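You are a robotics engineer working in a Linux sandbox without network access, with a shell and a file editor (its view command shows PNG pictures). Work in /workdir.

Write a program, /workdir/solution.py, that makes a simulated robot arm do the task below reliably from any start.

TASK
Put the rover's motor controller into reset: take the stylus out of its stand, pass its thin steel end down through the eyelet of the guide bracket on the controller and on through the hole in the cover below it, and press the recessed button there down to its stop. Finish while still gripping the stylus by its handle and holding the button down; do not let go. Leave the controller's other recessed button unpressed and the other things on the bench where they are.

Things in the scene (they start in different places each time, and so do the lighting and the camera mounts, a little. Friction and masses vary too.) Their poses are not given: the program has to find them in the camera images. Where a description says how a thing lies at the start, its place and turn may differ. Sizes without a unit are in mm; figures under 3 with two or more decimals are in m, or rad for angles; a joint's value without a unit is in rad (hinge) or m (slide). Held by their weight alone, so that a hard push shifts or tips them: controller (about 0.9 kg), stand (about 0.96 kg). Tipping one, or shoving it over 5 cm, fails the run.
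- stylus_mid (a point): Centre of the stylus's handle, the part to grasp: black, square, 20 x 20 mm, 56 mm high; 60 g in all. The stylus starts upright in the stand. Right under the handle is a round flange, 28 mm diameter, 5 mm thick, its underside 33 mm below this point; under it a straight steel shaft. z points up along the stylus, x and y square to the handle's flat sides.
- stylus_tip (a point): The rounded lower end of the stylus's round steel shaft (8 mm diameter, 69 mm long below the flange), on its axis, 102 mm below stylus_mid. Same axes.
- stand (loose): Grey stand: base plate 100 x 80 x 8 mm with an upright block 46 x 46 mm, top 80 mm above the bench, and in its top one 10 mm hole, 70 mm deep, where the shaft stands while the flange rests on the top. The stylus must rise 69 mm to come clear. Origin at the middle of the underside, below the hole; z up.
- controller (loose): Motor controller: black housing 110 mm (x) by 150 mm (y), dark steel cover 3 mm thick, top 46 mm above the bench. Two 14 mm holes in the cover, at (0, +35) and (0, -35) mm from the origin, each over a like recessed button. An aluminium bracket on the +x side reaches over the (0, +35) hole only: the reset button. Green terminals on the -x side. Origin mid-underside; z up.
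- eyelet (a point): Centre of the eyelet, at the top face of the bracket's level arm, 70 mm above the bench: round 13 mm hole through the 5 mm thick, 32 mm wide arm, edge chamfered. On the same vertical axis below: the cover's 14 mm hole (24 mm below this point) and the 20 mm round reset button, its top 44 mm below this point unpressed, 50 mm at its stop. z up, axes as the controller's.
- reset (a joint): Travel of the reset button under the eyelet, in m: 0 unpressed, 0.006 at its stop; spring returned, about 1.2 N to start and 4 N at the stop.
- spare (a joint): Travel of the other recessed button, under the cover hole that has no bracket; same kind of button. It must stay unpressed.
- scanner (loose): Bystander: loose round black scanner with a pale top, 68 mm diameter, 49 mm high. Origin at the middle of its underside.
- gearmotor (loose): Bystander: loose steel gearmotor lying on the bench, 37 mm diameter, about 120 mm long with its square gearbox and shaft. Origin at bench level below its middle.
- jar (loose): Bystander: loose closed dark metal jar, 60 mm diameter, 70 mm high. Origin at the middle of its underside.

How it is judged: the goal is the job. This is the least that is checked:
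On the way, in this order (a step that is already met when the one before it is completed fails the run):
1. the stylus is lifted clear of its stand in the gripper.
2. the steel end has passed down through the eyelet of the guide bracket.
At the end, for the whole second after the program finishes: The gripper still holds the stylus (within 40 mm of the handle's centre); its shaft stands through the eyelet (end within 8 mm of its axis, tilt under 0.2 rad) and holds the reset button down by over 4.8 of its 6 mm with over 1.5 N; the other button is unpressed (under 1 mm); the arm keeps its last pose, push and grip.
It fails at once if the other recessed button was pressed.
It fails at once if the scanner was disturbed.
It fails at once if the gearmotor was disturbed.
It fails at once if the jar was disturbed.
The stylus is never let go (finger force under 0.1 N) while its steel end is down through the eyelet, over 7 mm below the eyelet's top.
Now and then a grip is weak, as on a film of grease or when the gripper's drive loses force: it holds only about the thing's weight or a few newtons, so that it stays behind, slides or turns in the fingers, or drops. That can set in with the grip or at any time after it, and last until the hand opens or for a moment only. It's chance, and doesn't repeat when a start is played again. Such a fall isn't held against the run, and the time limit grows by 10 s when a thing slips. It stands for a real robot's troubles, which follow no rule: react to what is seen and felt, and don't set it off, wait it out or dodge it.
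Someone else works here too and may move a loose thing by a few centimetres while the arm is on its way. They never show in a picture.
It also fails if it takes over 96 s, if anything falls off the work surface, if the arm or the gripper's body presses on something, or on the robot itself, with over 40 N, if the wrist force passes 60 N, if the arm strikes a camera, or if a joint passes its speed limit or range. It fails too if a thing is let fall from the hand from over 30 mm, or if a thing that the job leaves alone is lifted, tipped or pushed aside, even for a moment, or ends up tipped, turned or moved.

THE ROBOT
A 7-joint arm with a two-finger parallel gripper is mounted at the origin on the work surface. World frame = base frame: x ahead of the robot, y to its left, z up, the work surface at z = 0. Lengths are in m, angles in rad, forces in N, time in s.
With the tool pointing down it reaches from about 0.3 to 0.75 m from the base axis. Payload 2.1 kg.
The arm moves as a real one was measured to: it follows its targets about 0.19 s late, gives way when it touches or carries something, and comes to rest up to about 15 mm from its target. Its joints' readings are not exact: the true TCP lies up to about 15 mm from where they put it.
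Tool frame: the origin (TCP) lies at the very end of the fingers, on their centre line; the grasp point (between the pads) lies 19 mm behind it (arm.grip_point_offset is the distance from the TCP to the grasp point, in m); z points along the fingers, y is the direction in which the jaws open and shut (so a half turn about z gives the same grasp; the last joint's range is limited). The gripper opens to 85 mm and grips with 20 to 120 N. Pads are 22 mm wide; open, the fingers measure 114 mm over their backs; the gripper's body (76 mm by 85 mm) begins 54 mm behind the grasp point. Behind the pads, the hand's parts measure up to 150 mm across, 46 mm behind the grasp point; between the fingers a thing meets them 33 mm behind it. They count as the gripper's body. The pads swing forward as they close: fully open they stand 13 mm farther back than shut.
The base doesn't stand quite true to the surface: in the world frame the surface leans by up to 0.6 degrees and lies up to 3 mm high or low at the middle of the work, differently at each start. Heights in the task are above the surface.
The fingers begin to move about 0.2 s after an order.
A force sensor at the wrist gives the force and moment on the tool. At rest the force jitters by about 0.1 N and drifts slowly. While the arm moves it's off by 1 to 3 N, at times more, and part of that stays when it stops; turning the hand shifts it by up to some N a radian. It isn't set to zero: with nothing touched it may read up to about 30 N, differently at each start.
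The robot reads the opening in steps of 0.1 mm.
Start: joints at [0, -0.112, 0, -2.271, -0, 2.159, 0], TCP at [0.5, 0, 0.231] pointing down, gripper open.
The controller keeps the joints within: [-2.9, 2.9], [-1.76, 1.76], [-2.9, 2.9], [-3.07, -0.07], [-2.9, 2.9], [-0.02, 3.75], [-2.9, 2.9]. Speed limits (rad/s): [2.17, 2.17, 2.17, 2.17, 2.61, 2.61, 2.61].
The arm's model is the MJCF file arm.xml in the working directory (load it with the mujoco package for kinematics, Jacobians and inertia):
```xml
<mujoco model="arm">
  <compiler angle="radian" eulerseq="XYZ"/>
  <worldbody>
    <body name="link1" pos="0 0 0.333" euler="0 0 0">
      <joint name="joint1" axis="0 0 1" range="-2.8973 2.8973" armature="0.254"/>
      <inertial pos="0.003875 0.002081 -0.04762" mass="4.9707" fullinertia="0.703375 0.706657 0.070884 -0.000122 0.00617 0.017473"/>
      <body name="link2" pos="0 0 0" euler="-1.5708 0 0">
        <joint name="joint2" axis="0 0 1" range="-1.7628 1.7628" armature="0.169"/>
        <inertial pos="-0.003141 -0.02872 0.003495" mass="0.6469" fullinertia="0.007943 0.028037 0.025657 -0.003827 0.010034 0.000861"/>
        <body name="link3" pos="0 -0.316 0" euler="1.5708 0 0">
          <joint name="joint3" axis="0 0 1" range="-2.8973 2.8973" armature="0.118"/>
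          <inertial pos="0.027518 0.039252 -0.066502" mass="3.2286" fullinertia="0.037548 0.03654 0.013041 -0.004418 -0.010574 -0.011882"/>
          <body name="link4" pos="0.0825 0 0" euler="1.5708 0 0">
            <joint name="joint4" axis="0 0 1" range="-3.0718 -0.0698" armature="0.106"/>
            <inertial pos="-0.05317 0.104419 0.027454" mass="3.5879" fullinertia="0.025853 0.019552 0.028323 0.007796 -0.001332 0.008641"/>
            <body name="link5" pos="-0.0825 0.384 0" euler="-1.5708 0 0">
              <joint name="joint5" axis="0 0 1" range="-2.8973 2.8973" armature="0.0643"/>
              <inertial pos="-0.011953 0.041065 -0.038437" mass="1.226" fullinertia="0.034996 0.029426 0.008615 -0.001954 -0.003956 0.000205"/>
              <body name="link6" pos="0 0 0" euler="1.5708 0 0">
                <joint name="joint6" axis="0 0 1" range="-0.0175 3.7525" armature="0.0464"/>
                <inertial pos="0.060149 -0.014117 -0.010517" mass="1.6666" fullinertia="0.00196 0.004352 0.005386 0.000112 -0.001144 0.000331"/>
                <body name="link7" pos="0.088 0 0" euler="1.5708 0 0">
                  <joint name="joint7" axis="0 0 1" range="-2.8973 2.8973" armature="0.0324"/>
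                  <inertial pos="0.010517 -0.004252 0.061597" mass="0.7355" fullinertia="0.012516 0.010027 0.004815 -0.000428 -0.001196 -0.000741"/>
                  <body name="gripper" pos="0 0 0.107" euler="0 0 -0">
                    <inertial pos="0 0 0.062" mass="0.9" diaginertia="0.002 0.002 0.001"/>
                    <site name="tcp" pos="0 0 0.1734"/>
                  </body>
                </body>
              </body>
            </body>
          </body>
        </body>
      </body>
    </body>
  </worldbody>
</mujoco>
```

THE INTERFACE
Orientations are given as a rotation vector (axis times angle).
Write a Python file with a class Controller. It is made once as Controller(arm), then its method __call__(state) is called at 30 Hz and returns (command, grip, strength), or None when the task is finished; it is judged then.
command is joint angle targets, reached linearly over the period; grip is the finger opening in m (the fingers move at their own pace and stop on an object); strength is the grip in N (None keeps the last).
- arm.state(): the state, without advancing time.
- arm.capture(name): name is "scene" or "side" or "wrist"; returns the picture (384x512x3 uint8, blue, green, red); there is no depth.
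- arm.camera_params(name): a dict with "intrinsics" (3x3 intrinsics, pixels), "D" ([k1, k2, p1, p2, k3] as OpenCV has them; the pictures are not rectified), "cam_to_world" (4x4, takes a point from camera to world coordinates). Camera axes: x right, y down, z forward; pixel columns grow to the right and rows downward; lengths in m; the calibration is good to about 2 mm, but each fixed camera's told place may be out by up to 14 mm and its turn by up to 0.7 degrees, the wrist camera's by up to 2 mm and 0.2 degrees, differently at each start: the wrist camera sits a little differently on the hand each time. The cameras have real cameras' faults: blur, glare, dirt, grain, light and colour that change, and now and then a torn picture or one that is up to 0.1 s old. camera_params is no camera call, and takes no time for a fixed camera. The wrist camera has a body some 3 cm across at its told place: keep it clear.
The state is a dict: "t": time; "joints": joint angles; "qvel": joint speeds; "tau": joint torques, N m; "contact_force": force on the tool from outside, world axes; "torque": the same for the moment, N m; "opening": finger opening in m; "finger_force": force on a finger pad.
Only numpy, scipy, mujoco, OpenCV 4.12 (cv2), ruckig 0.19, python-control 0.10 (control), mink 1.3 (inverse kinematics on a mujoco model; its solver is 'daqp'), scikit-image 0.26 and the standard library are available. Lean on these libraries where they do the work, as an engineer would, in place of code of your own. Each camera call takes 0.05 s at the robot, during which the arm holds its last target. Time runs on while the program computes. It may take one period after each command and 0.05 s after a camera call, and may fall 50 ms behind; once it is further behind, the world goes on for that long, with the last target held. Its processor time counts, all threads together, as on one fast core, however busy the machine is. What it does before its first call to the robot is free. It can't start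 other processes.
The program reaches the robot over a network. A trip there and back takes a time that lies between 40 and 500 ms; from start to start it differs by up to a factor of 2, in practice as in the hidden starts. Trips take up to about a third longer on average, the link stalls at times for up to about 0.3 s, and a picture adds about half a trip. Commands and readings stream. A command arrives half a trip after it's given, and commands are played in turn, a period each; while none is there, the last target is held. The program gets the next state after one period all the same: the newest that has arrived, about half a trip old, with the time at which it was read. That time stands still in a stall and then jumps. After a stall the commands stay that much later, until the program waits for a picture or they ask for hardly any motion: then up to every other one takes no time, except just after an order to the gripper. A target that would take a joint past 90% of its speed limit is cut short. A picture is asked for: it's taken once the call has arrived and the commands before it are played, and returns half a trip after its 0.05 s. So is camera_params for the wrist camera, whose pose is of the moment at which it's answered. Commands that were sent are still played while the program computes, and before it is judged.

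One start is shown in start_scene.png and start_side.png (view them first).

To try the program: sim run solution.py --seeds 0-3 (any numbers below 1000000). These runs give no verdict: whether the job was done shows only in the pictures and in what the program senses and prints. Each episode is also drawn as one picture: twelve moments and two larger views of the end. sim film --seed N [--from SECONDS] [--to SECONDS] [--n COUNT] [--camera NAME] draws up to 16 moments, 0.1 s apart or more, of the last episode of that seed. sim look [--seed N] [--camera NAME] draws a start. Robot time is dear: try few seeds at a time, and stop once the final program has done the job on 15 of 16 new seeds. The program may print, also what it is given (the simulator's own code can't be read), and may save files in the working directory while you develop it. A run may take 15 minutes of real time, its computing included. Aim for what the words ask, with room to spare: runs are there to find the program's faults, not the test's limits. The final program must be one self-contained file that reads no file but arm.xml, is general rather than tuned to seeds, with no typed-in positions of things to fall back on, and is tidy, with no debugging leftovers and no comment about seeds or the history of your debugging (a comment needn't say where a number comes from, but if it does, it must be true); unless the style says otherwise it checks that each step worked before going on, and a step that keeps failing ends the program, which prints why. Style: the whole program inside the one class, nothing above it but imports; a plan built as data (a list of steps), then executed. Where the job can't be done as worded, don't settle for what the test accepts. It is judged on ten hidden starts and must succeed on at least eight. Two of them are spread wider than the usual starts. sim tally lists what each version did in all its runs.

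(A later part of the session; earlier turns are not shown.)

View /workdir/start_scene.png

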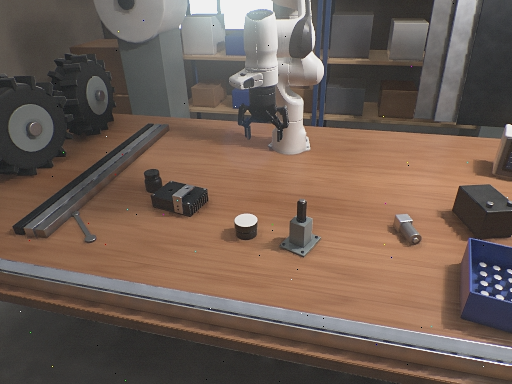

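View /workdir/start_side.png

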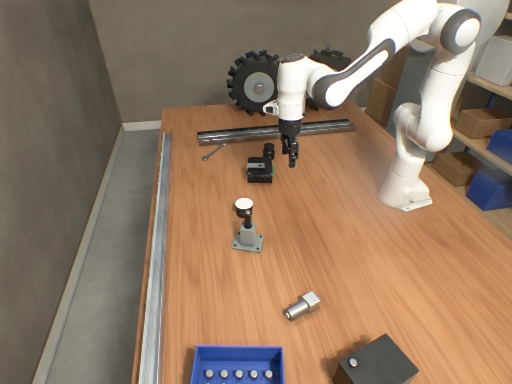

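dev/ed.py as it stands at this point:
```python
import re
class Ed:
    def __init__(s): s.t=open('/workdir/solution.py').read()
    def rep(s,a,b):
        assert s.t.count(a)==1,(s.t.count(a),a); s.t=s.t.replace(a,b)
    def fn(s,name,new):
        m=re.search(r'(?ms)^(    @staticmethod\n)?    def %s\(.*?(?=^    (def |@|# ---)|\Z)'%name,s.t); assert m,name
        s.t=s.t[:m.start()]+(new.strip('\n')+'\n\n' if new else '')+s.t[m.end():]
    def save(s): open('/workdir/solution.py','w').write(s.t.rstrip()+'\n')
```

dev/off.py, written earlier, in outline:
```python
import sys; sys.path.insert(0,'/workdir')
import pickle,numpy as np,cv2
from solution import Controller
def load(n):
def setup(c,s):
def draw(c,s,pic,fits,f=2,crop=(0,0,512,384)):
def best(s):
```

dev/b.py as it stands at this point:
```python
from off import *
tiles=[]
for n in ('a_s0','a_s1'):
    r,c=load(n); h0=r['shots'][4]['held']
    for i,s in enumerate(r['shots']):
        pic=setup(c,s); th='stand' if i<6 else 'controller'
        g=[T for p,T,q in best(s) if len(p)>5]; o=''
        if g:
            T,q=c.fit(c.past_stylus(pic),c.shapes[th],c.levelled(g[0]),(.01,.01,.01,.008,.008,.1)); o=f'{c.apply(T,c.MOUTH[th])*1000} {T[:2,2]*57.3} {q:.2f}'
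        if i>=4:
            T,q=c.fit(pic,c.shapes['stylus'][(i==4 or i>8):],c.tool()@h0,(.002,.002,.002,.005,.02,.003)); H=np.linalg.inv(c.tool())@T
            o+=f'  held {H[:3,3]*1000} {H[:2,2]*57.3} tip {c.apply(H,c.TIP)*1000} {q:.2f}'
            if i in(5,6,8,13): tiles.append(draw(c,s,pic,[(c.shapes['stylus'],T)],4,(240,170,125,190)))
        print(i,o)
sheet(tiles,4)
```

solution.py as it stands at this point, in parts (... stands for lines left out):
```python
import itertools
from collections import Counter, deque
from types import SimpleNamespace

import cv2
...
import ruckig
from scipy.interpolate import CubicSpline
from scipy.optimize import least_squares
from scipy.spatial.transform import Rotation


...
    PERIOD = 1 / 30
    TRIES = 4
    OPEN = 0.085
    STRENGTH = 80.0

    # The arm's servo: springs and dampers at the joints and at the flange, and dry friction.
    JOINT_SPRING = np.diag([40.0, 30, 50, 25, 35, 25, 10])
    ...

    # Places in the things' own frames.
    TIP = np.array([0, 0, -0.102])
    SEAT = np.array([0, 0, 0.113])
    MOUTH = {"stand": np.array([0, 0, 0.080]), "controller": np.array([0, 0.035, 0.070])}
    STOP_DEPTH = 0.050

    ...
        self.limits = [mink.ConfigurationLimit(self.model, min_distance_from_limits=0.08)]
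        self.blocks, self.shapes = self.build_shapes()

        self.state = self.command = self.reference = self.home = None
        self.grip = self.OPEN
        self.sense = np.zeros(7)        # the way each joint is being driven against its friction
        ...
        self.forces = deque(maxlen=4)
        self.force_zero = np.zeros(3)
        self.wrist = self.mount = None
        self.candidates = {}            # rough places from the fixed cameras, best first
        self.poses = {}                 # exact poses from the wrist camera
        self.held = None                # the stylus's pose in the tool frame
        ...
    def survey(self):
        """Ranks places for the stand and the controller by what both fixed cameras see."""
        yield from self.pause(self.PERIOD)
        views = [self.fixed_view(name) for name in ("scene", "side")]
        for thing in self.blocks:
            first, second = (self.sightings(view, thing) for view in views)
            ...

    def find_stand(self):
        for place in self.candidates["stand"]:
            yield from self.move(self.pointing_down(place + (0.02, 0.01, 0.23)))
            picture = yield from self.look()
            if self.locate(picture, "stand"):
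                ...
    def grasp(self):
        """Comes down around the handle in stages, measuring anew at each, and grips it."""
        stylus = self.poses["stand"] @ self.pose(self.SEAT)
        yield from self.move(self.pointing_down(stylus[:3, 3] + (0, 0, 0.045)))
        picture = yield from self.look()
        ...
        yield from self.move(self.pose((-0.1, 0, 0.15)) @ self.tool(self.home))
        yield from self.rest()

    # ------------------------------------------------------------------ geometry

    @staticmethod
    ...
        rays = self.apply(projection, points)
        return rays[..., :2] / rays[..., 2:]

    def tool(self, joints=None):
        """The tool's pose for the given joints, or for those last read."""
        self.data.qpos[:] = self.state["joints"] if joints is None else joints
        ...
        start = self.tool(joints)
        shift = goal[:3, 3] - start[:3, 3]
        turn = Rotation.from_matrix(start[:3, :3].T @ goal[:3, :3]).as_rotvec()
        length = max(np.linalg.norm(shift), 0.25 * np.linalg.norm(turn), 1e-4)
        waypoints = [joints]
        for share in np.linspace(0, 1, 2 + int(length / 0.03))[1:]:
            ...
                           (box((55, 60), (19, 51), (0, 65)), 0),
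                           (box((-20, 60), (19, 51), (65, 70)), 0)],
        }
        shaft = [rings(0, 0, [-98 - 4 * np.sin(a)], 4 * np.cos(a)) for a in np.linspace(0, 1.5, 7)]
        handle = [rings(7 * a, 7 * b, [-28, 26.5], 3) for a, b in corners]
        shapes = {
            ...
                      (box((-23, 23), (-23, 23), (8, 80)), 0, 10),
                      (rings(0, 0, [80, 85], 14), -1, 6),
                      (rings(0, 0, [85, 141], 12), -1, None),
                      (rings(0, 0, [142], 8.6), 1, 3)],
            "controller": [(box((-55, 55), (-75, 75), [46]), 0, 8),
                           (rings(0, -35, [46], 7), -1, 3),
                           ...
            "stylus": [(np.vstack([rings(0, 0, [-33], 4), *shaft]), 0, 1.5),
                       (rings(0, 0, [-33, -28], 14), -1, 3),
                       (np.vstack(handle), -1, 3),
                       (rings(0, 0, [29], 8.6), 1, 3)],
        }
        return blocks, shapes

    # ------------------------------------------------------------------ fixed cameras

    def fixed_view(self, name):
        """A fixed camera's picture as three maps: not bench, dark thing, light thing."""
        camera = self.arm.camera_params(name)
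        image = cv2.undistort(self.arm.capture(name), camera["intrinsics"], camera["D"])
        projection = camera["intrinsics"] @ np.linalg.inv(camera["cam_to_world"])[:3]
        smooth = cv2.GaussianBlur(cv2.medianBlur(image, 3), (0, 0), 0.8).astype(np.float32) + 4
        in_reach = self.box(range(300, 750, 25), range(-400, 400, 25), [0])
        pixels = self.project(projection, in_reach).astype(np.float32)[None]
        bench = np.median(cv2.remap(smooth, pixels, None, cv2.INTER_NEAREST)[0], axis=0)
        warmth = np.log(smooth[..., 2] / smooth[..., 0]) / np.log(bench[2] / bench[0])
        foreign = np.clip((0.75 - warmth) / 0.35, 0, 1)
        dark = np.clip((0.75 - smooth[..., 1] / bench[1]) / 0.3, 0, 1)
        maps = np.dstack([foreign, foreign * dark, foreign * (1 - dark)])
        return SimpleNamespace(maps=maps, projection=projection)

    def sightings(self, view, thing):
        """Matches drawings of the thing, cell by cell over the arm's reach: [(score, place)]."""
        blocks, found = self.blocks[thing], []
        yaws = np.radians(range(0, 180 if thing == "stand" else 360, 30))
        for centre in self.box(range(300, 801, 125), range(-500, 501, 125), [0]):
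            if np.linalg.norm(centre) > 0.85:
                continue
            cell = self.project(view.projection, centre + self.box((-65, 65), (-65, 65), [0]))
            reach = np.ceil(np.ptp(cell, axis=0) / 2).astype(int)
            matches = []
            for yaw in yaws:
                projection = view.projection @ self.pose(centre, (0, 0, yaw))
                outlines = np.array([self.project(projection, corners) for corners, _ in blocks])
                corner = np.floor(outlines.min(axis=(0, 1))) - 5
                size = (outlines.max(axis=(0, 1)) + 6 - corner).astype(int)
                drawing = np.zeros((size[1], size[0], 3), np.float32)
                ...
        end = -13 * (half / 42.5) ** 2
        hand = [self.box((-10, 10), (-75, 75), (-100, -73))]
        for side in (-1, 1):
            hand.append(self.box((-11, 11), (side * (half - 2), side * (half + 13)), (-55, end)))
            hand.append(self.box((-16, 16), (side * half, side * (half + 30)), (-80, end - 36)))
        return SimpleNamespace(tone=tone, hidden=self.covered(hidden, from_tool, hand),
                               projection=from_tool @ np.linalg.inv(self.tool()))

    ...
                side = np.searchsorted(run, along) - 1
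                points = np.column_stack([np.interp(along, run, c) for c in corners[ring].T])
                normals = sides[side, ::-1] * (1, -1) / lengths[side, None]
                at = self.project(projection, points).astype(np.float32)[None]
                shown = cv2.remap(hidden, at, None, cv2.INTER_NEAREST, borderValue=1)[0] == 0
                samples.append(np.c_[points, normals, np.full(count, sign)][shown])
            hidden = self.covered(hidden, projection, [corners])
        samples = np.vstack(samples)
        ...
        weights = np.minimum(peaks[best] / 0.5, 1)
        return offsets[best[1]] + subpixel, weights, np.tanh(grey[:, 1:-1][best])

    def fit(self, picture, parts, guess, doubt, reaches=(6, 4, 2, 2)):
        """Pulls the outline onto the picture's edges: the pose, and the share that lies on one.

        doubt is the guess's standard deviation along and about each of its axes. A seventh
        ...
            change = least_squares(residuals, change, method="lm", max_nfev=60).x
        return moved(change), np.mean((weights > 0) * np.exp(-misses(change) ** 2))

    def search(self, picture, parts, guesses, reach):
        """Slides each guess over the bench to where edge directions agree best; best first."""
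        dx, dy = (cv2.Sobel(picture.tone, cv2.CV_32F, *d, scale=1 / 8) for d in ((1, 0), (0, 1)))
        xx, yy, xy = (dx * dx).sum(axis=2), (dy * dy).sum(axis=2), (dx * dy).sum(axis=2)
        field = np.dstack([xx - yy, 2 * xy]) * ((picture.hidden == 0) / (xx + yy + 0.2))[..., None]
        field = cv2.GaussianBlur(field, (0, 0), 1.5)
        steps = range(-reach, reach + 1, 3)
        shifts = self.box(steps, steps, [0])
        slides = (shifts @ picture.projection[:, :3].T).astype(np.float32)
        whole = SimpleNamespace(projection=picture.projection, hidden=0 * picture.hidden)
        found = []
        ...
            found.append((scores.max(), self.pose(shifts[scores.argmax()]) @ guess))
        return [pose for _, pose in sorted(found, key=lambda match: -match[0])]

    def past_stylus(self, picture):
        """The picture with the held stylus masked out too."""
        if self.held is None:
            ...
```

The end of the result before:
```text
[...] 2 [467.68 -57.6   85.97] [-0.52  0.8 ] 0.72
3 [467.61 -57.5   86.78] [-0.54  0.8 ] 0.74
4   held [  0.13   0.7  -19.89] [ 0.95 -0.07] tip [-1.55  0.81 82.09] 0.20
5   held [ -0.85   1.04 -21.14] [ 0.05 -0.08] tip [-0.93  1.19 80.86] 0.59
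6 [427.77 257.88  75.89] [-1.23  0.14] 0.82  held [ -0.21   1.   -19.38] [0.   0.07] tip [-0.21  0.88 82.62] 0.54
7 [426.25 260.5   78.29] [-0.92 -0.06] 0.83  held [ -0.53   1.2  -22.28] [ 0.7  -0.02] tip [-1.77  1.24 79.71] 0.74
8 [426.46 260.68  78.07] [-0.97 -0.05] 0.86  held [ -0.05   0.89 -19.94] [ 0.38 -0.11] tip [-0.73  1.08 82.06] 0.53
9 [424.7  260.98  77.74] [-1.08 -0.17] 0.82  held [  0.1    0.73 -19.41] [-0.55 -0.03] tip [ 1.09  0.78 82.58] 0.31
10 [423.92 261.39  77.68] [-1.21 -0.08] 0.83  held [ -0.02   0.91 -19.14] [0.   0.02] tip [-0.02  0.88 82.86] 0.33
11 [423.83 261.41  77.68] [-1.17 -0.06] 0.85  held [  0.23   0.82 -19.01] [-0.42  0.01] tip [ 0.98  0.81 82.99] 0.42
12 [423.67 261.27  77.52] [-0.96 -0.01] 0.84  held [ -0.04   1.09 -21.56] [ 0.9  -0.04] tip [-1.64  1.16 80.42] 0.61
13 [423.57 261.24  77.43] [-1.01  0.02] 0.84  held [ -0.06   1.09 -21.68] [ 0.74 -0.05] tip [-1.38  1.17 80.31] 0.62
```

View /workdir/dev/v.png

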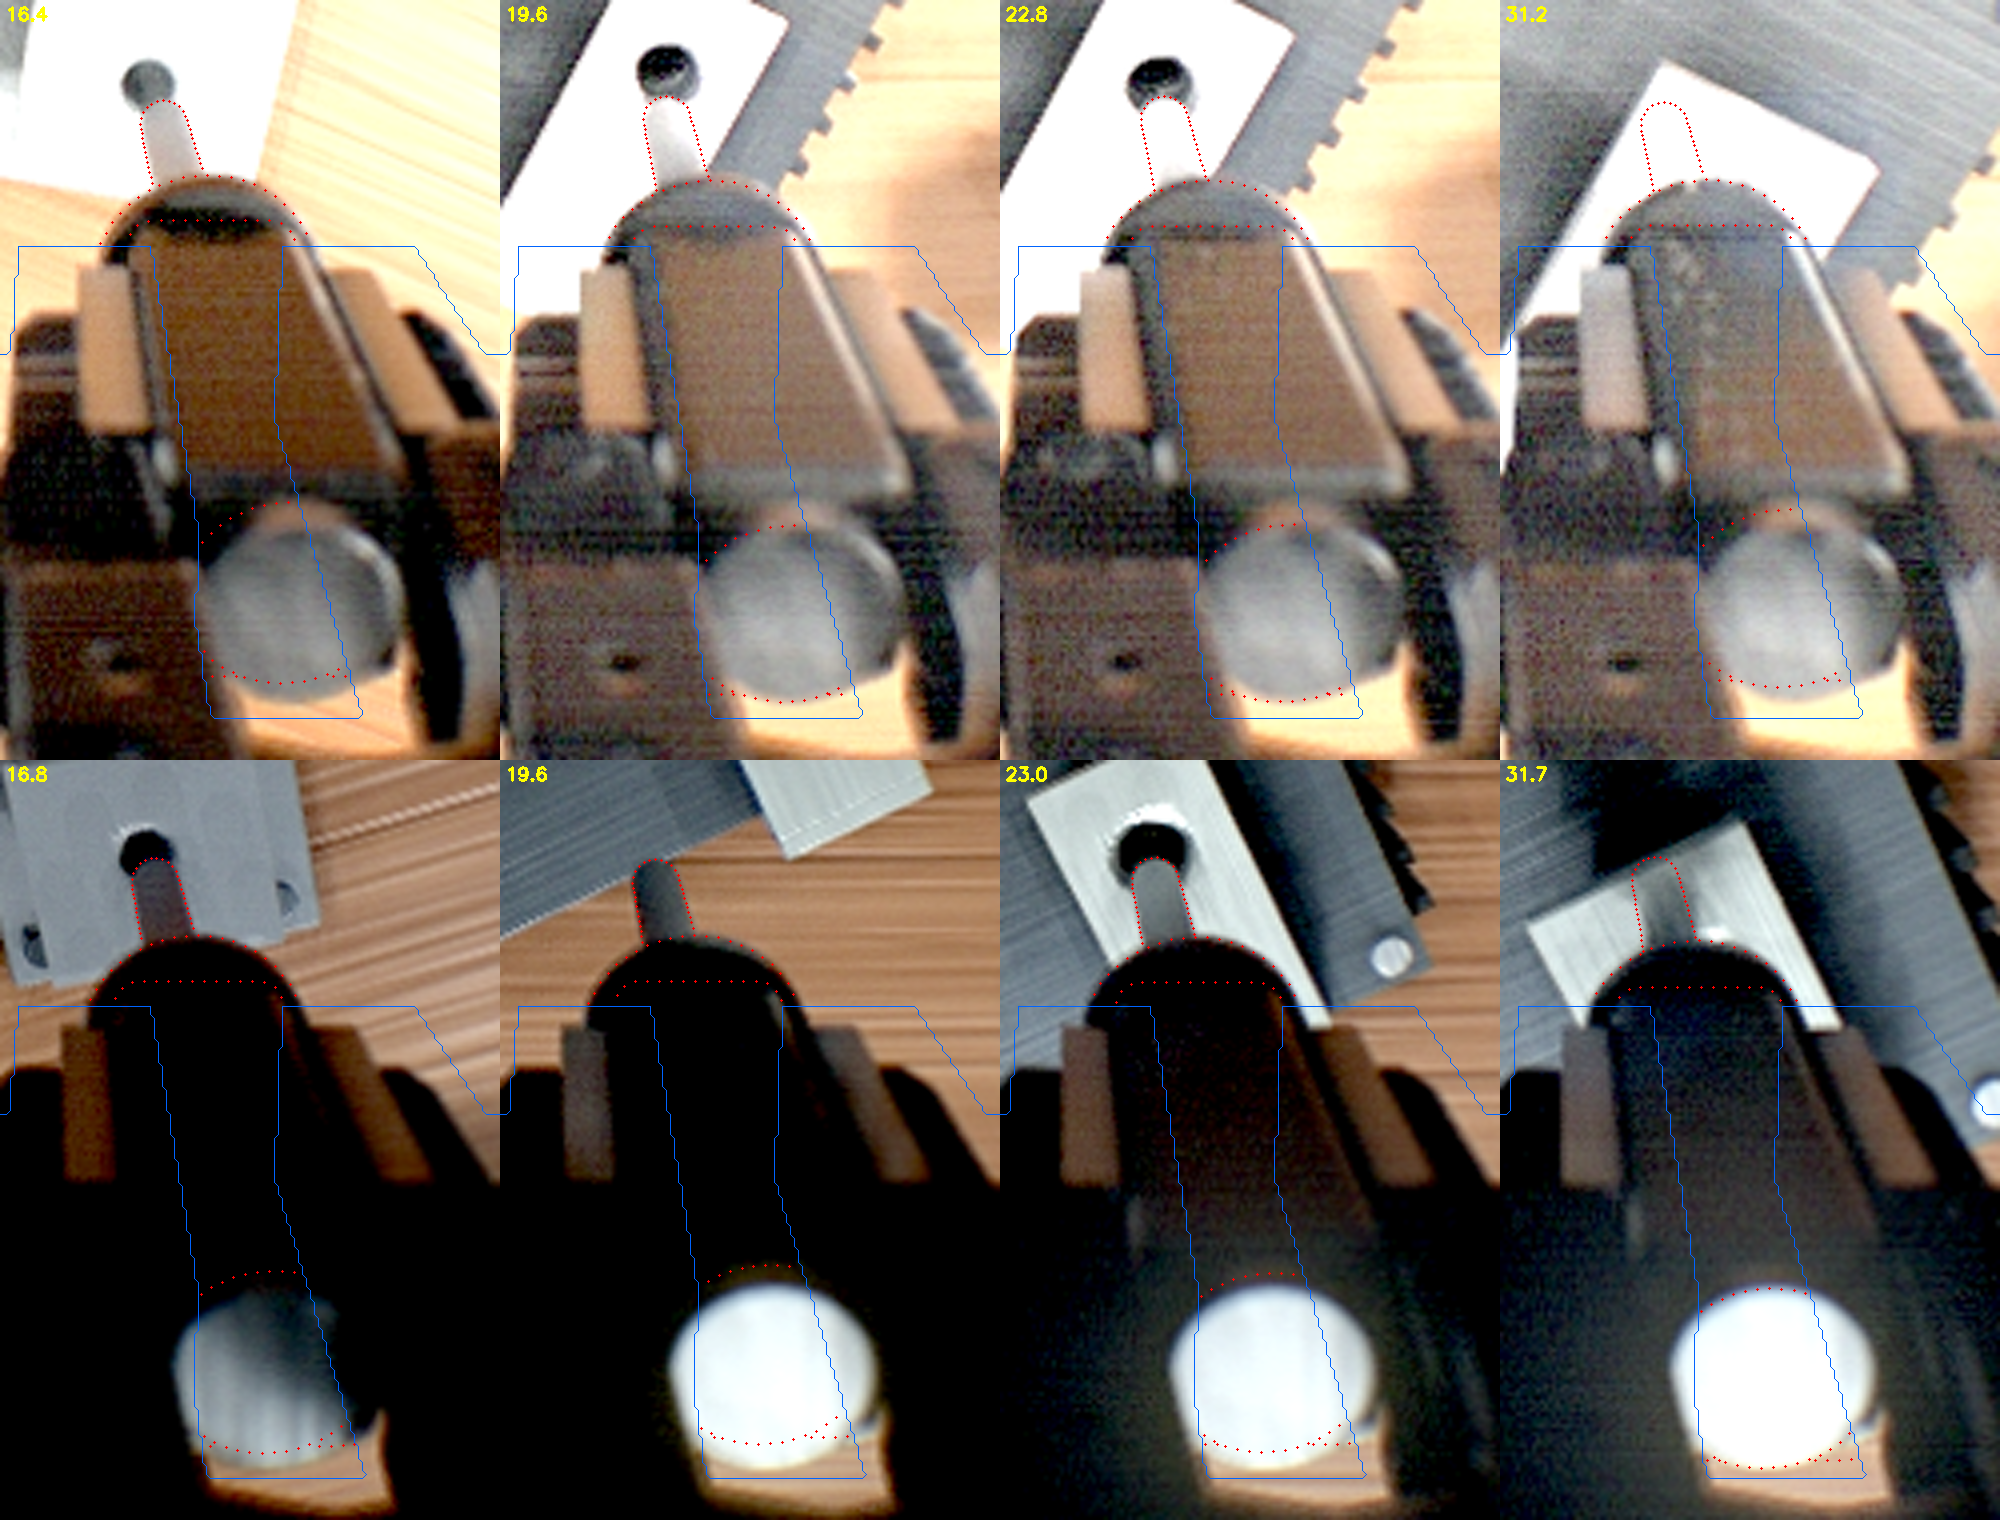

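```bash
cd /workdir/dev; python - <<'E'
from ed import Ed
e=Ed()
e.rep("from types import","from functools import partial\nfrom types import")
a=e.t.index("        self.candidates = {} "); b=e.t.index("    # ------------------------------------------------------------------ geometry")
e.t=e.t[:a]+'''        self.views = []                 # the fixed cameras' pictures
        self.candidates = {}            # rough places from the fixed cameras, best first
        self.poses = {}                 # exact poses from the wrist camera
        self.held = None                # the stylus's pose in the tool frame
        self.held_support = 0.0         # how well that pose was seen
        self.as_gripped = None          # the same pose when the fingers closed
        self.last_held_at = None        # the joints when the stylus was last felt

        self.plan, self.remedies = self.build_plan()
        self.execution = self.execute()

    def build_plan(self):
        """The plan, as a list of (name, action), and for each fault the steps that replace it."""
        survey = [("survey the bench", self.survey)]
        survey_again = [("stand back", self.stand_back)] + survey
        let_go = [("let go", self.let_go)]
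        withdraw = [("withdraw", self.withdraw)]
        fetch = [("find the stand", self.find_stand),
                 ("grasp the stylus", partial(self.grasp, "stand")),
                 ("lift the stylus", self.lift)]
        approach = [("find the controller", partial(self.carry_to, "controller")),
                    ("aim at the eyelet", partial(self.aim, "controller"))]
        reset = [("pass eyelet and cover", partial(self.insert, "controller", 0.036)),
                 ("press the button", self.press)]
        go_back = [("return to the stand", partial(self.carry_to, "stand")),
                   ("aim at the stand", partial(self.aim, "stand"))]
        seat = [("seat the stylus", partial(self.insert, "stand", 0.066))]
        retrieve = [("find the fallen stylus", self.find_fallen),
                    ("pick it up from above", partial(self.pick_up, 0)),
                    ("lay it in the open", self.lay_down),
                    *let_go,
                    ("pick it up at a slant", partial(self.pick_up, np.pi / 4))]
        job = fetch + approach + reset
        remedies = {
            "stand or controller not found": survey_again + job,
            "no grip on the stylus": let_go + job,
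            "stylus is in the stand": job,
            "grip weak over the stand": seat + let_go + job,
            "stylus slid too far": withdraw + go_back + seat + let_go + job,
            "stand's hole missed": withdraw + go_back + seat + let_go + job,
            "stand out of sight": withdraw + survey_again + go_back + seat + let_go + job,
            "controller's hole missed": withdraw + approach + reset,
            "controller out of sight": withdraw + survey_again + approach + reset,
            "button not at its stop": withdraw + approach + reset,
            "stylus lost": let_go + retrieve + approach + reset,
            "stylus is in the controller":
                let_go + [("grasp it there", partial(self.grasp, "controller"))] + reset,
        }
        return survey + job, remedies

    def __call__(self, state):
        self.state = state
        self.forces.append(state["contact_force"])
        if self.gripping():
            self.last_held_at = state["joints"]
        try:
            next(self.execution)
        except StopIteration:
            return None
        return self.command, self.grip, self.STRENGTH

    def execute(self):
        """Runs the plan. An action yields once a period and returns None, or its fault."""
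        self.home = self.reference = self.last_held_at = np.array(self.state["joints"])
        self.wrist = self.arm.camera_params("wrist")
        self.mount = np.linalg.inv(self.tool()) @ self.wrist["cam_to_world"]
        steps, faults = deque(self.plan), Counter()
        while steps:
            name, action = steps.popleft()
            fault = yield from action()
            print(f"{self.state['t']:5.1f} s  {name}: {fault or 'done'}")
            if fault:
                faults[fault] += 1
                if fault not in self.remedies or faults[fault] >= self.TRIES:
                    print(f"Giving up at '{name}': {fault}, {faults[fault]} time(s).")
                    return
                steps = deque(self.remedies[fault])

    # ------------------------------------------------------------------ steps of the job

    def survey(self):
        """Ranks places for the stand and the controller by what both fixed cameras see."""
        yield from self.pause(self.PERIOD)
        self.views = [self.fixed_view(name) for name in ("scene", "side")]
        for thing in self.blocks:
            first, second = (self.sightings(view, thing) for view in self.views)
            pairs = [(a + b, (p + q) / 2) for a, p in first for b, q in second
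                     if np.linalg.norm(p - q) < 0.07]
            places = []
            for _, place in sorted(pairs + first + second, key=lambda sighting: -sighting[0]):
                if all(np.linalg.norm(place - other) > 0.06 for other in places):
                    places.append(place)
            self.candidates[thing] = places[:2]
        if self.held is None and not all(self.candidates.values()):
            return "stand or controller not found"

    def find_stand(self):
        for place in self.candidates["stand"]:
            yield from self.move(self.pointing_down(place + (0.02, 0.01, 0.23)))
            if (yield from self.observe("stand", place)):
                return None
        return "stand or controller not found"

    def grasp(self, holder):
        """Comes down around the standing stylus, measuring anew on the way, and grips it."""
        fault = "no grip on the stylus" if holder == "stand" else "stylus is in the controller"
        middle = self.apply(self.poses[holder], self.SEAT[holder])
        yield from self.move(self.pointing_down(middle + (0, 0, 0.05)))
        picture = yield from self.observe(holder)
        if picture is None:
            return fault
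        stylus = self.fit_standing(picture, holder)
        if stylus is None:
            return "stylus lost"
        seat = np.linalg.inv(self.poses[holder]) @ stylus
        around = self.pointing_down((0, 0, 0.002 - self.arm.grip_point_offset))
        yield from self.move(stylus @ self.pose((0, 0, 0.055)) @ around)
        yield from self.rest()
        self.tare()
        for _ in range(self.TRIES):
            if not (yield from self.move(stylus @ around, speed=0.07, guard=8)):
                return fault
            if not (yield from self.observe(holder)):
                return fault
            stylus = self.poses[holder] @ seat
            error = np.linalg.norm((stylus @ around - self.tool())[:3, 3])
            if not 0.002 < error < 0.015:
                break
        if error > 0.004 or not (yield from self.take(stylus)):
            return fault

    def lift(self):
        """Draws the stylus out of the stand and checks that it came along without sliding."""
        rise = self.poses["stand"][:3, 2] * 0.095
        yield from self.move(self.pose(rise) @ self.tool(), speed=0.08, guard=15)
        yield from self.observe("stand")
        if not self.gripping():
            return "no grip on the stylus"
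        slide = np.linalg.norm((self.held - self.as_gripped)[:3, 3])
        if slide > 0.005 or self.tip_from("stand")[2] < 0.01 or not self.gripping(firmly=True):
            return "grip weak over the stand"

    def carry_to(self, thing):
        """Carries the stylus upright, over everything else, to where the thing is in view."""
        for place in self.candidates[thing]:
            goal = self.tool(self.reference)
            swing = self.heading(place) - self.heading(goal[:, 3])
            goal = self.upright(self.pose(turn=(0, 0, swing)) @ goal,
                                self.pose(place), self.CARRY_HEIGHT)
            projection = self.wrist["intrinsics"] @ np.linalg.inv(goal @ self.mount)[:3]
            goal[:3, 3] += place - self.on_bench(projection, self.CLEAR_PIXEL)
            yield from self.move(goal)
            picture = yield from self.observe(thing, place)
            if picture or self.grip_fault():
                return self.grip_fault()
        return f"{thing} out of sight"

    def aim(self, thing):
        """Brings the tip to just over the hole, with both seen in the same picture."""
        for tolerance in (0.001, 0.001, 0.0013, 0.0016, 0.002, 0.0025):
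            yield from self.move(self.tip_over(thing, 0.012))
            picture = yield from self.observe(thing)
            if self.grip_fault() or picture is None:
                return self.grip_fault() or f"{thing} out of sight"
            if np.linalg.norm(self.tip_from(thing)[:2]) < tolerance:
                self.tare()
                return None
        return f"{thing}'s hole missed"

    def insert(self, thing, depth):
        yield from self.move(self.tip_over(thing, -depth), speed=0.035, guard=7)
        yield from self.observe(thing, learn=False)
        if not self.gripping():
            return "stylus lost"
        tip = self.tip_from(thing)
        if tip[2] > 0.007 - depth or np.linalg.norm(tip[:2]) > 0.008:
            return f"{thing}'s hole missed"

    def press(self):
        """Pushes until the button is at depth and bears over twice its spring without giving."""
        axis = self.poses["controller"][:3, 2]
        yield from self.move(self.tip_over("controller", -self.STOP_DEPTH), speed=0.03)
        before = np.inf
        for force in [7] + [11] * 7:
            yield from self.bear_down(-axis * force)
            yield from self.observe("controller", learn=False)
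            if not self.gripping():
                return "stylus lost"
            height = self.tool()[2, 3]
            if before - height < 0.0006 and self.force() @ axis > 8:
                tip = self.tip_from("controller")
                if tip[2] < 0.005 - self.STOP_DEPTH and np.linalg.norm(tip[:2]) < 0.008:
                    return None
                break
            before = height
        return "button not at its stop"

    # ------------------------------------------------------------------ steps of recovery

    def withdraw(self):
        """Eases off and raises the tip straight up to carrying height."""
        yield from self.bear_down(np.zeros(3))
        rise = self.CARRY_HEIGHT - self.apply(self.tool() @ self.held, self.TIP)[2]
        yield from self.move(self.pose((0, 0, rise)) @ self.tool(), speed=0.08, guard=20)
        yield from self.rest()
        if not self.gripping():
            return "stylus lost"
        if self.apply(self.tool() @ self.held, self.TIP)[2] < self.CARRY_HEIGHT - 0.02:
            return "stylus stuck"

    def let_go(self):
        """Opens the fingers and backs away along them."""
        self.held = None
        low = self.tool()[2, 3] < self.NARROW_BELOW
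        yield from self.set_grip(self.NARROW if low else self.OPEN)
        if self.state["opening"] < self.NARROW - 0.005:
            return "fingers do not open"
        yield from self.move(self.tool() @ self.pose((0, 0, -0.1 if low else -0.07)))
        self.grip = self.OPEN

    def stand_back(self):
        """Takes the hand up, out of the fixed cameras' way."""
        goal = self.tool(self.reference)
        goal[:3, 3] = self.tool(self.home)[:3, 3] + (0, 0, 0.15)
        yield from self.move(goal)

    def find_fallen(self):
        """Looks for the stylus around the place where it was last felt."""
        lost_at = self.tool(self.last_held_at)[:3, 3] * (1, 1, 0)
        for ahead in (0.02, 0.15, -0.12):
            place = lost_at + (ahead, 0, 0)
            place *= np.clip(np.linalg.norm(place), 0.35, 0.7) / np.linalg.norm(place)
            yield from self.move(self.pointing_down(place + (0, 0, 0.26)))
            picture = yield from self.look()
            for holder, (spot, *_) in list(self.candidates.items()):
                if (np.linalg.norm(spot - lost_at) < 0.07 and self.locate(picture, holder, spot)
                        and self.fit_standing(picture, holder) is not None):
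                    return f"stylus is in the {holder}"
            if self.locate_lying(picture, place, 270):
                return None
        return "stylus nowhere to be seen"

    def pick_up(self, slant):
        """Grips the lying stylus's handle with the fingers slanted toward its tip, and lifts it."""
        middle, axis = self.poses["stylus"][:3, 3], self.poses["stylus"][:3, 2]
        side = 1 if np.cos(self.heading(axis) - self.heading(middle)) > -0.75 else -1
        above = self.pointing_down(middle + (0, 0, 0.14), self.heading(side * axis))
        yield from self.move(self.pose(-0.035 * axis) @ above)
        self.grip = self.NARROW
        picture = yield from self.look()
        if not self.locate_lying(picture, middle, 60):
            return "stylus lost"
        stylus = self.poses["stylus"]
        hand, _ = Rotation.align_vectors([side * stylus[:3, 2], (0, 0, -1)],
                                         [(1, 0, 0), (0, 0, 1)], weights=[np.inf, 1])
        goal = self.pose(stylus[:3, 3], hand.as_rotvec())
        goal = goal @ self.pose((-0.008, 0, 0) if slant else (0, 0, 0.008), (0, -slant, 0))
        yield from self.move(goal @ self.pose((0, 0, -0.05)))
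        picture = yield from self.look()
        if self.locate_lying(picture, stylus[:3, 3], 15):
            goal[:3, 3] += (self.poses["stylus"] - stylus)[:3, 3]
        self.tare()
        yield from self.move(goal, speed=0.06, guard=8)
        if not (yield from self.take(self.poses["stylus"])):
            return "stylus lost"
        goal[2, 3] = 0.23 if slant else 0.14
        yield from self.move(goal)

    def lay_down(self):
        """Lays the stylus across the arm's reach, with room around it for a slanted hand."""
        place = self.open_place()
        side = -1 if self.candidates["controller"][0][1] < 0 else 1
        along = np.sign(self.held[0, 2])
        goal = self.pointing_down(place + (0, 0, 0.12),
                                  self.heading(place) + along * side * np.pi / 2)
        yield from self.move(goal)
        yield from self.rest()
        self.tare()
        goal[2, 3] = self.poses["stand"][2, 3]
        yield from self.move(goal, speed=0.1, guard=8)
        if not self.gripping():
            return "stylus lost"
        self.poses["stylus"] = goal @ self.held

    # ------------------------------------------------------------------ the grip

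    def take(self, stylus):
        """Closes the fingers on the stylus, which squares and centres it; True if it is held."""
        yield from self.set_grip(0)
        if not self.gripping(firmly=True) or self.state["opening"] > 0.022:
            return False
        seen = np.linalg.inv(self.tool()) @ stylus
        pitch = np.arctan2(seen[0, 2], seen[2, 2])
        self.held = self.as_gripped = self.pose(seen[:3, 3] * (1, 0, 1), (0, pitch, 0))
        self.held_support = 0.0
        return True

    def gripping(self, firmly=False):
        if firmly and self.state["finger_force"] < 0.25 * self.STRENGTH:
            return False
        return self.grip == 0 and self.state["opening"] > 0.015

    def grip_fault(self):
        if not self.gripping():
            return "stylus lost"
        shift = np.linalg.inv(self.as_gripped) @ self.held
        if np.linalg.norm(shift[:3, 3]) > 0.022 or shift[2, 2] < np.cos(0.2):
            return "stylus slid too far"
        return None

'''+e.t[b:]
e.rep('''    STRENGTH = 80.0
''','''    NARROW = 0.045          # the opening used down among the things on the bench ...
    NARROW_BELOW = 0.08     # ... which is below this height
    STRENGTH = 80.0
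    CARRY_HEIGHT = 0.115    # of the stylus's tip
    CLEAR_PIXEL = (256, 130)    # middle of the part of the wrist picture the hand leaves free
''')
e.rep("    SEAT = np.array([0, 0, 0.113])\n",'''    SEAT = {"stand": np.array([0, 0, 0.113]), "controller": np.array([0, 0.035, 0.128])}\n''')
e.fn('pointing_down','''
    def pointing_down(self, position, heading=0):
        return self.pose(position, (0, 0, heading)) @ self.pose(turn=(np.pi, 0, 0))
''')
e.fn('tip_over','''
    def upright(self, tool, base, height):
        """The tool pose, turned the least, that stands the stylus on the base's z axis."""
        stylus = tool @ self.held
        turn, _ = Rotation.align_vectors(base[:3, 2], stylus[:3, 2])
        stylus[:3, :3] = turn.as_matrix() @ stylus[:3, :3]
        stylus[:3, 3] = self.apply(base, (0, 0, height) - self.TIP)
        return stylus @ np.linalg.inv(self.held)

    def tip_over(self, thing, height):
        """The tool pose that puts the stylus on the hole's axis, its tip at the given height."""
        hole = self.poses[thing] @ self.pose(self.MOUTH[thing])
        return self.upright(self.tool(self.reference), hole, height)
''')
e.rep('''        length = max(np.linalg.norm(shift)''','''        last_joint = joints[6] + turn[2] + self.heading(goal[:, 3]) - self.heading(start[:, 3])
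        if abs(last_joint) > np.pi and abs(turn[2]) > 1:    # it has to go the other way round
            turn *= 1 - 2 * np.pi / np.linalg.norm(turn)
        length = max(np.linalg.norm(shift)''')
e.fn('rest','''
    def bear_down(self, force):
        """Ramps the force at the tip to the given one."""
        for self.push in np.linspace(self.push, force, 6)[np.minimum(range(14), 5)]:
            self.drive(self.sense)
            yield

    def rest(self, learn=True, call=None):
        """Waits until the arm is still, and takes where it stands as the reference.

        A camera call returns only once the commands are played. With learn, what the joints
        fell short by is put down to friction and corrects later moves.
        """
        for _ in range(self.TRIES):
            answer = (call or self.arm.camera_params)("wrist")
            yield
            still = np.abs(self.state["qvel"]).max() < 0.02
            for _ in range(self.forces.maxlen - 1):
                yield
            if still:
                break
        joints = np.array(self.state["joints"])
        if learn:
            shortfall = self.sense * (self.stiffness @ (self.reference - joints))
            driven = np.array([self.sense < -0.99, self.sense > 0.99])
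            self.trim = np.clip(self.trim + 0.5 * shortfall * driven,
                                -0.4 * self.FRICTION, 0.4 * self.FRICTION)
        self.reference = joints
        return answer
''')
e.rep('''        for self.push in np.linspace(self.push, force, 6)[np.minimum(range(14), 5)]:
''','''        start = self.push
        for tick in range(1, 15):
            self.push = start + (force - start) * min(tick / 6, 1)
''')
e.rep("rings(0, 0, [142], 8.6)","rings(0, 0, [144], 8.5)")
e.rep("rings(0, 0, [29], 8.6)","rings(0, 0, [31], 8.5)")
e.rep("self.box((-11, 11), (side * (half - 2), side * (half + 13)), (-55, end))","self.box((-10, 10), (side * (half + 1), side * (half + 13)), (-40, end))")
e.rep("self.box((-16, 16), (side * half, side * (half + 30)), (-80, end - 36))","self.box((-13, 13), (side * (half + 3), side * 70), (-80, end - 38))")
a=e.t.index("        shaft = [rings(0, 0, [-98"); b=e.t.index("        return blocks, shapes")
e.t=e.t[:a]+'''        end = [rings(0, 0, [-98 - 4 * np.sin(a)], 4 * np.cos(a)) for a in np.linspace(0, 1.5, 7)]
        shaft = np.vstack([rings(0, 0, [-33], 4), *end])
        flange = rings(0, 0, [-33, -28], 14)
        handle = np.vstack([rings(7 * a, 7 * b, [-28, 26.5], 3) for a, b in corners])
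        cap = rings(0, 0, [31], 8.5)
        seat = self.SEAT["stand"]
        stand = [(box((-50, 50), (-40, 40), [8]), 0, 5),
                 *[(rings(40 * a, 30 * b, [11], 4.5), -1, 4) for a, b in corners],
                 (box((-23, 23), (-23, 23), (8, 80)), 0, 10)]
        shapes = {
            "stand": stand + [(rings(0, 0, [80], 5), -1, 3)],
            "stand with stylus": stand + [(flange + seat, -1, 6),
                                          (rings(0, 0, [-28, 28], 12) + seat, -1, None),
                                          (cap + seat, 1, 3)],
            "controller": [(box((-55, 55), (-75, 75), [46]), 0, 8),
                           (rings(0, -35, [46], 7), -1, 3),
                           *[(rings(48 * a, 68 * b, [48], 4), 1, 3) for a, b in corners],
                           (box((-20, 59.5), (19, 51), [70]), 1, 4),
                           (rings(0, 35, [69.5], 7), -1, 2)],
            "standing": [(flange, -1, 3), (handle, -1, 3), (cap, 1, 3)],
            "held": [(shaft, 0, 1.5), (flange, -1, 2), (handle, -1, None), (cap, 1, 4)],
            "lying": [(shaft, 0, 3), (np.vstack([flange, flange * (0.7, 0.7, 0.9)]), -1, 4),
                      (handle, -1, 3)],
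        }
'''+e.t[b:]
e.fn('fixed_view','''
    def fixed_view(self, name):
        camera = self.arm.camera_params(name)
        image = cv2.undistort(self.arm.capture(name), camera["intrinsics"], camera["D"])
        projection = camera["intrinsics"] @ np.linalg.inv(camera["cam_to_world"])[:3]
        in_reach = self.box(range(300, 750, 25), range(-400, 400, 25), [0])
        bench = np.median(self.sample(image, projection, in_reach), axis=0)
        return SimpleNamespace(maps=self.classify(image, bench), projection=projection)

    @staticmethod
    def classify(image, bench):
        """Three maps, given the bench's colour: not bench, dark thing, light thing."""
        smooth = cv2.GaussianBlur(cv2.medianBlur(image, 3), (0, 0), 0.8) + 4.0
        bench = bench + 4.0
        warmth = np.log(smooth[..., 2] / smooth[..., 0]) / np.log(bench[2] / bench[0])
        foreign = np.clip((0.75 - warmth) / 0.35, 0, 1)
        dark = np.clip((0.75 - smooth[..., 1] / bench[1]) / 0.3, 0, 1)
        return np.dstack([foreign, foreign * dark, foreign * (1 - dark)]).astype(np.float32)

    def open_place(self):
        """The place, at easy reach, that lies farthest from everything on the bench."""
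        ground = self.box(range(200, 750, 10), range(-450, 451, 10), [0])
        foreign = [self.sample(view.maps, view.projection, ground)[:, 0] for view in self.views]
        footprints = [self.apply(self.poses[thing], self.blocks[thing][0][0])
                      for thing in self.blocks if thing in self.poses]
        taken = np.vstack([ground[np.min(foreign, axis=0) > 0.5], *footprints])
        places = self.box(range(400, 561, 10), range(-250, 251, 10), [0])
        return places[KDTree(taken[:, :2]).query(places[:, :2])[0].argmax()]
''')
e.rep("from scipy.spatial.t","from scipy.spatial import KDTree\nfrom scipy.spatial.t")
e.rep('''    def tool(self, joints''','''    def sample(self, image, projection, points, outside=0):
        """The image's values where the points appear."""
        pixels = self.project(projection, points).astype(np.float32)[None]
        return cv2.remap(image, pixels, None, cv2.INTER_NEAREST, borderValue=outside)[0]

    def tool(self, joints''')
e.rep('''                at = self.project(projection, points).astype(np.float32)[None]
                shown = cv2.remap(hidden, at, None, cv2.INTER_NEAREST, borderValue=1)[0] == 0
''','''                shown = self.sample(hidden, projection, points, outside=1) == 0
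''')
e.rep("SimpleNamespace(tone=tone, hidden=self.covered(hidden, from_tool, hand),","SimpleNamespace(image=image, tone=tone, hidden=self.covered(hidden, from_tool, hand),")
e.rep('''guesses, reach):
        """Slides each guess over the bench to where''','''guesses, shifts):
        """Shifts each guess to where''')
e.rep('''        steps = range(-reach, reach + 1, 3)
        shifts = self.box(steps, steps, [0])
''','')
a=e.t.index("    def past_stylus")
e.t=e.t[:a]+'''    def best_fit(self, picture, parts, guesses, doubt, reaches=(6, 4, 2, 2)):
        fits = [self.fit(picture, parts, guess, doubt, reaches) for guess in guesses]
        return max(fits, key=lambda fit: fit[1], default=(None, 0.0))

    def grid(self, reach):
        steps = range(-reach, reach, 3)
        return self.box(steps, steps, [0])

    def observe(self, thing, place=None, learn=True):
        """Measures the thing, and the stylus if held. Returns the picture, or None if unseen."""
        for _ in range(2):
            picture = yield from self.look(learn)
            if self.held is not None:
                if not self.gripping():
                    break
                self.fit_held(picture)
                solids = [corners for corners, _, _ in self.shapes["held"]]
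                projection = picture.projection @ self.tool() @ self.held
                picture.hidden = cv2.dilate(self.covered(picture.hidden, projection, solids),
                                            np.ones((5, 5)))
            if self.locate(picture, thing, self.candidates[thing][0] if place is None else place):
                return picture
        return None

    def locate(self, picture, thing, place):
        """Finds the thing where it last was, or else anywhere near the place; True if seen."""
        loaded = thing == "stand" and self.held is None
        parts = self.shapes["stand with stylus" if loaded else thing]
        doubt = (0.01, 0.01, 0.01, 0.008, 0.008, 0.1)
        last = [self.levelled(self.poses[thing])] if thing in self.poses else []
        pose, support = self.best_fit(picture, parts, last, doubt)
        if support < 0.55:
            level = self.poses["stand"][2, 3] if self.poses else 0
            yaws = np.radians(range(0, 180 if thing == "stand" else 360, 4))
            guesses = [self.pose(place + (0, 0, level), (0, 0, yaw)) for yaw in yaws]
            matches = self.search(picture, parts, guesses, self.grid(69))
            pose, support = self.best_fit(picture, parts, last + matches[:5], doubt)
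        if support < 0.4:
            return False
        self.poses[thing] = pose
        self.candidates[thing] = [pose[:3, 3] * (1, 1, 0)]
        return True

    def fit_standing(self, picture, holder):
        """The pose of the stylus in the holder, x the flat side nearest the world's; or None."""
        parts = self.shapes["standing"]
        guess = self.poses[holder] @ self.pose(self.SEAT[holder])
        if holder == "controller":      # its holes are wide enough to let the stylus lean
            leans = [self.pose(self.TIP, lean) @ self.pose(-self.TIP)
                     for lean in self.box(range(-120, 121, 40), range(-120, 121, 40), [0])]
            guess, _ = self.best_fit(picture, parts, guess @ leans,
                                     (0.003, 0.003, 0.001, 0.03, 0.03, 0.3), (6, 3))
        guesses = [guess @ self.pose(turn=(0, 0, yaw - self.heading(guess[:, 0])))
                   for yaw in np.radians(range(-38, 45, 15))]
        pose, support = self.best_fit(picture, parts, guesses,
                                      (0.001, 0.001, 0.0003, 0.003, 0.003, 0.2), (3, 2, 2))
        return pose if support > 0.35 else None

    def fit_held(self, picture):
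        """Updates the stylus's pose in the hand if it has slipped or is seen better than before."""
        tool = self.tool()
        parts = self.shapes["held"]
        if any(self.tip_from(thing)[2] < 0 and np.linalg.norm(self.tip_from(thing)[:2]) < 0.01
               for thing in self.MOUTH if thing in self.poses):
            parts = parts[1:]           # the shaft is down a hole
        doubt = (0.001, 0.001, 0.001, 0.004, 0.01, 0.003)
        pose, support = self.fit(picture, parts, tool @ self.held, doubt, (4, 2, 2))
        if support < 0.6:
            guesses = [tool @ self.as_gripped @ self.pose(turn=(0, pitch, 0))
                       for pitch in np.linspace(-0.45, 0.45, 31)]
            shifts = self.box(range(-9, 10), [0], range(-12, 40)) @ tool[:3, :3].T
            matches = self.search(picture, parts, guesses, shifts)
            slipped = self.best_fit(picture, parts, matches[:4], doubt, (4, 2, 2))
            if slipped[1] > max(support + 0.15, 0.4):
                pose, support = slipped
        held = np.linalg.inv(tool) @ pose
        moved = np.linalg.norm(self.apply(held - self.held, self.TIP)) > 0.0025
        whole = len(parts) == len(self.shapes["held"])
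        if support > 0.35 and (moved or whole and support > self.held_support - 0.05):
            self.held, self.held_support = held, support

    def locate_lying(self, picture, place, reach):
        """Finds the stylus lying on the bench or on the controller's cover; True if seen."""
        parts = self.shapes["lying"]
        bench = np.median(picture.image[picture.hidden == 0], axis=0)
        foreign = self.classify(picture.image, bench)[..., 0] * (picture.hidden == 0)
        matches = []
        for height in (0.012, 0.058):
            middle = np.r_[place[:2], self.poses["stand"][2, 3] + height]
            shifts = self.grid(reach)
            likely = self.sample(foreign, picture.projection, middle + shifts) > 0.3
            if height > 0.046:
                from_controller = middle + shifts - self.candidates["controller"][0]
                likely &= np.linalg.norm(from_controller[:, :2], axis=1) < 0.11
            if likely.any():
                guesses = [self.pose(middle, (0, 0, yaw)) @ self.pose(turn=(0, np.pi / 2, 0))
                           for yaw in np.radians(range(0, 360, 3))]
                matches += self.search(picture, parts, guesses, shifts[likely])[:8]
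        pose, support = self.best_fit(picture, parts, matches, (0.004, 0.01, 0.01, 0.1, 0.08, 0.3))
        if support < 0.45:
            return False
        self.poses["stylus"] = pose
        return True
'''
e.rep("guess, doubt, reaches=(6, 4, 2, 2)):\n        \"\"\"Pulls","guess, doubt, reaches):\n        \"\"\"Pulls")
e.rep("self.state = self.command = self.reference = self.home = None","self.state = self.command = self.reference = self.home = self.stiffness = None")
e.save()
E
cat > b.py <<'E'
from off import *
import time
for n in ('a_s0','a_s1'):
    r,c=load(n); h=c.as_gripped=r['shots'][4]['held']
    for i,s in list(enumerate(r['shots']))[5:]:
        pic=setup(c,s); c.held=h; t=time.process_time(); q=c.fit(pic,c.shapes['held'][i>8:],c.tool()@h,(0.001, 0.001, 0.001, 0.004, 0.01, 0.003),(4,2,2))[1]; c.fit_held(pic); h=c.held
        print(i,h[:3,3]*1000,c.apply(h,c.TIP)*1000,round(q,2),round(c.held_support,2),round(time.process_time()-t,2))
# kinematic check of the slanted pick and insertion
home=np.array([0,-.112,0,-2.271,0,2.159,0]); lim=c.model.jnt_range
for P in ((.4,0),(.56,.25),(.4,-.25),(.56,-.2)):
  for C in ((.36,.1),(.45,.3),(.66,.33),(.68,.05)):
    q=home; P3=np.r_[P,0]; C3=np.r_[C,0]; worst=0; marg=9; low=9
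    g0=c.pointing_down(P3+(0,0,.15),c.heading(P3)+np.pi/2); g1=c.pointing_down(P3+(0,0,.012),c.heading(P3)+np.pi/2)@c.pose(turn=(0,-np.pi/4,0)); g2=g1.copy(); g2[2,3]=.23
    c.held=c.pose((0,0,0),(0,3*np.pi/4,0))
    g3=c.upright(c.pose(turn=(0,0,c.heading(C3)-c.heading(P3)))@g2,c.pose(C3),.115); g4=g3.copy(); g4[2,3]-=.095
    g3[:3,3]+=C3-c.on_bench(c.wrist['intrinsics']@np.linalg.inv(g3@c.mount)[:3],c.CLEAR_PIXEL)
    for g in (g0,g1,g2,g3,g4):
        w,L=c.line(g,q); q=w[-1]; worst=max(worst,abs(c.tool(q)-g).max()); marg=min(marg,(w-lim[:,0]).min(),(lim[:,1]-w).min())
        if g is g3: low=min(c.apply(c.tool(x)@c.held,c.TIP)[2] for x in w)
    print(P,C,round(worst,4),round(marg,2),round(low,3),q,(g1@c.held)[:3,2],g3[:3,3])
E
cd ..; python dev/b.py
```

```text
5 [ -0.2   -0.82 -19.14] [ 0.05 -0.54 82.85] 0.7 0.7 0.04
6 [ -0.2   -0.82 -19.14] [ 0.05 -0.54 82.85] 0.51 0.7 0.2
7 [ -8.54  -0.58 -19.93] [19.07 -0.51 78.27] 0.46 0.66 0.14
8 [ -8.36  -0.69 -19.45] [19.7  -0.45 78.62] 0.62 0.62 0.03
9 [ -8.65  -0.63 -19.41] [19.33 -0.47 78.68] 0.63 0.63 0.04
10 [ -8.43  -0.56 -19.18] [19.9  -0.31 78.81] 0.6 0.6 0.03
11 [ -8.44  -0.68 -19.11] [19.92 -0.46 78.86] 0.72 0.72 0.03
12 [ -8.44  -0.68 -19.11] [19.92 -0.46 78.86] 0.65 0.72 0.04
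13 [ -8.39  -1.01 -19.07] [20.12 -0.52 78.87] 0.67 0.67 0.04
5 [ -0.07   0.53 -19.61] [-0.61  1.18 82.39] 0.78 0.78 0.04
6 [ -0.28   0.89 -20.12] [-0.62  1.02 81.87] 0.81 0.81 0.03
7 [ -0.09   0.99 -19.97] [-0.7   1.05 82.03] 0.87 0.87 0.03
8 [ -0.11   1.02 -20.03] [-0.71  1.04 81.97] 0.84 0.84 0.03
9 [ -0.11   1.02 -20.03] [-0.71  1.04 81.97] 0.72 0.84 0.03
10 [ -0.11   1.02 -20.03] [-0.71  1.04 81.97] 0.74 0.84 0.03
11 [ -0.11   1.02 -20.03] [-0.71  1.04 81.97] 0.84 0.84 0.03
12 [ -0.11   1.02 -20.03] [-0.71  1.04 81.97] 0.82 0.84 0.03
13 [ -0.11   1.02 -20.03] [-0.71  1.04 81.97] 0.81 0.84 0.03
(0.4, 0) (0.36, 0.1) 0.0 0.32 0.115 [-0.11 -0.01 -0.04 -2.58  0.8   2.02 -2.56] [ 0.  1. -0.] [ 0.39 -0.08  0.22]
(0.4, 0) (0.45, 0.3) 0.0 0.38 0.115 [ 0.28  0.36  0.   -2.06  0.82  1.97 -2.39] [ 0.  1. -0.] [0.54 0.14 0.22]
(0.4, 0) (0.66, 0.33) 0.0241 0.38 0.11 [ 0.18  0.93  0.06 -1.12  0.73  1.76 -2.07] [ 0.  1. -0.] [0.73 0.16 0.22]
(0.4, 0) (0.68, 0.05) 0.0 0.38 0.115 [-0.18  0.73 -0.01 -1.47  0.79  1.84 -2.19] [ 0.  1. -0.] [ 0.68 -0.13  0.22]
(0.56, 0.25) (0.36, 0.1) 0.0 0.32 0.115 [-0.11 -0.01 -0.04 -2.58  0.8   2.02 -2.56] [-0.41  0.91 -0.  ] [ 0.39 -0.08  0.22]
(0.56, 0.25) (0.45, 0.3) 0.0 0.51 0.115 [ 0.27  0.36  0.01 -2.06  0.82  1.97 -2.39] [-0.41  0.91 -0.  ] [0.54 0.14 0.22]
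(0.56, 0.25) (0.66, 0.33) 0.0507 0.08 0.109 [ 0.19  1.48 -0.05 -0.15  0.81  1.37 -1.82] [-0.41  0.91 -0.  ] [0.73 0.16 0.22]
(0.56, 0.25) (0.68, 0.05) 0.0 0.7 0.115 [-0.18  0.73 -0.   -1.47  0.79  1.84 -2.19] [-0.41  0.91 -0.  ] [ 0.68 -0.13  0.22]
(0.4, -0.25) (0.36, 0.1) 0.0 0.32 0.115 [-0.12 -0.01 -0.03 -2.58  0.8   2.02 -2.56] [ 0.53  0.85 -0.  ] [ 0.39 -0.08  0.22]
(0.4, -0.25) (0.45, 0.3) 0.0 0.51 0.115 [ 0.28  0.36 -0.   -2.06  0.82  1.97 -2.39] [ 0.53  0.85 -0.  ] [0.54 0.14 0.22]
(0.4, -0.25) (0.66, 0.33) 0.0243 0.52 0.11 [ 0.19  0.93  0.04 -1.12  0.74  1.76 -2.07] [ 0.53  0.85 -0.  ] [0.73 0.16 0.22]
(0.4, -0.25) (0.68, 0.05) 0.0 0.61 0.115 [-0.18  0.73 -0.01 -1.47  0.79  1.84 -2.19] [ 0.53  0.85 -0.  ] [ 0.68 -0.13  0.22]
(0.56, -0.2) (0.36, 0.1) 0.0 0.32 0.115 [-0.13 -0.01 -0.02 -2.58  0.8   2.02 -2.56] [ 0.34  0.94 -0.  ] [ 0.39 -0.08  0.22]
(0.56, -0.2) (0.45, 0.3) 0.0 0.51 0.115 [ 0.28  0.36  0.01 -2.06  0.82  1.97 -2.39] [ 0.34  0.94 -0.  ] [0.54 0.14 0.22]
(0.56, -0.2) (0.66, 0.33) 0.024 0.34 0.109 [ 0.17  0.94  0.07 -1.12  0.71  1.76 -2.06] [ 0.34  0.94 -0.  ] [0.73 0.16 0.22]
(0.56, -0.2) (0.68, 0.05) 0.0 0.71 0.115 [-0.19  0.73  0.   -1.47  0.79  1.84 -2.19] [ 0.34  0.94 -0.  ] [ 0.68 -0.13  0.22]
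```

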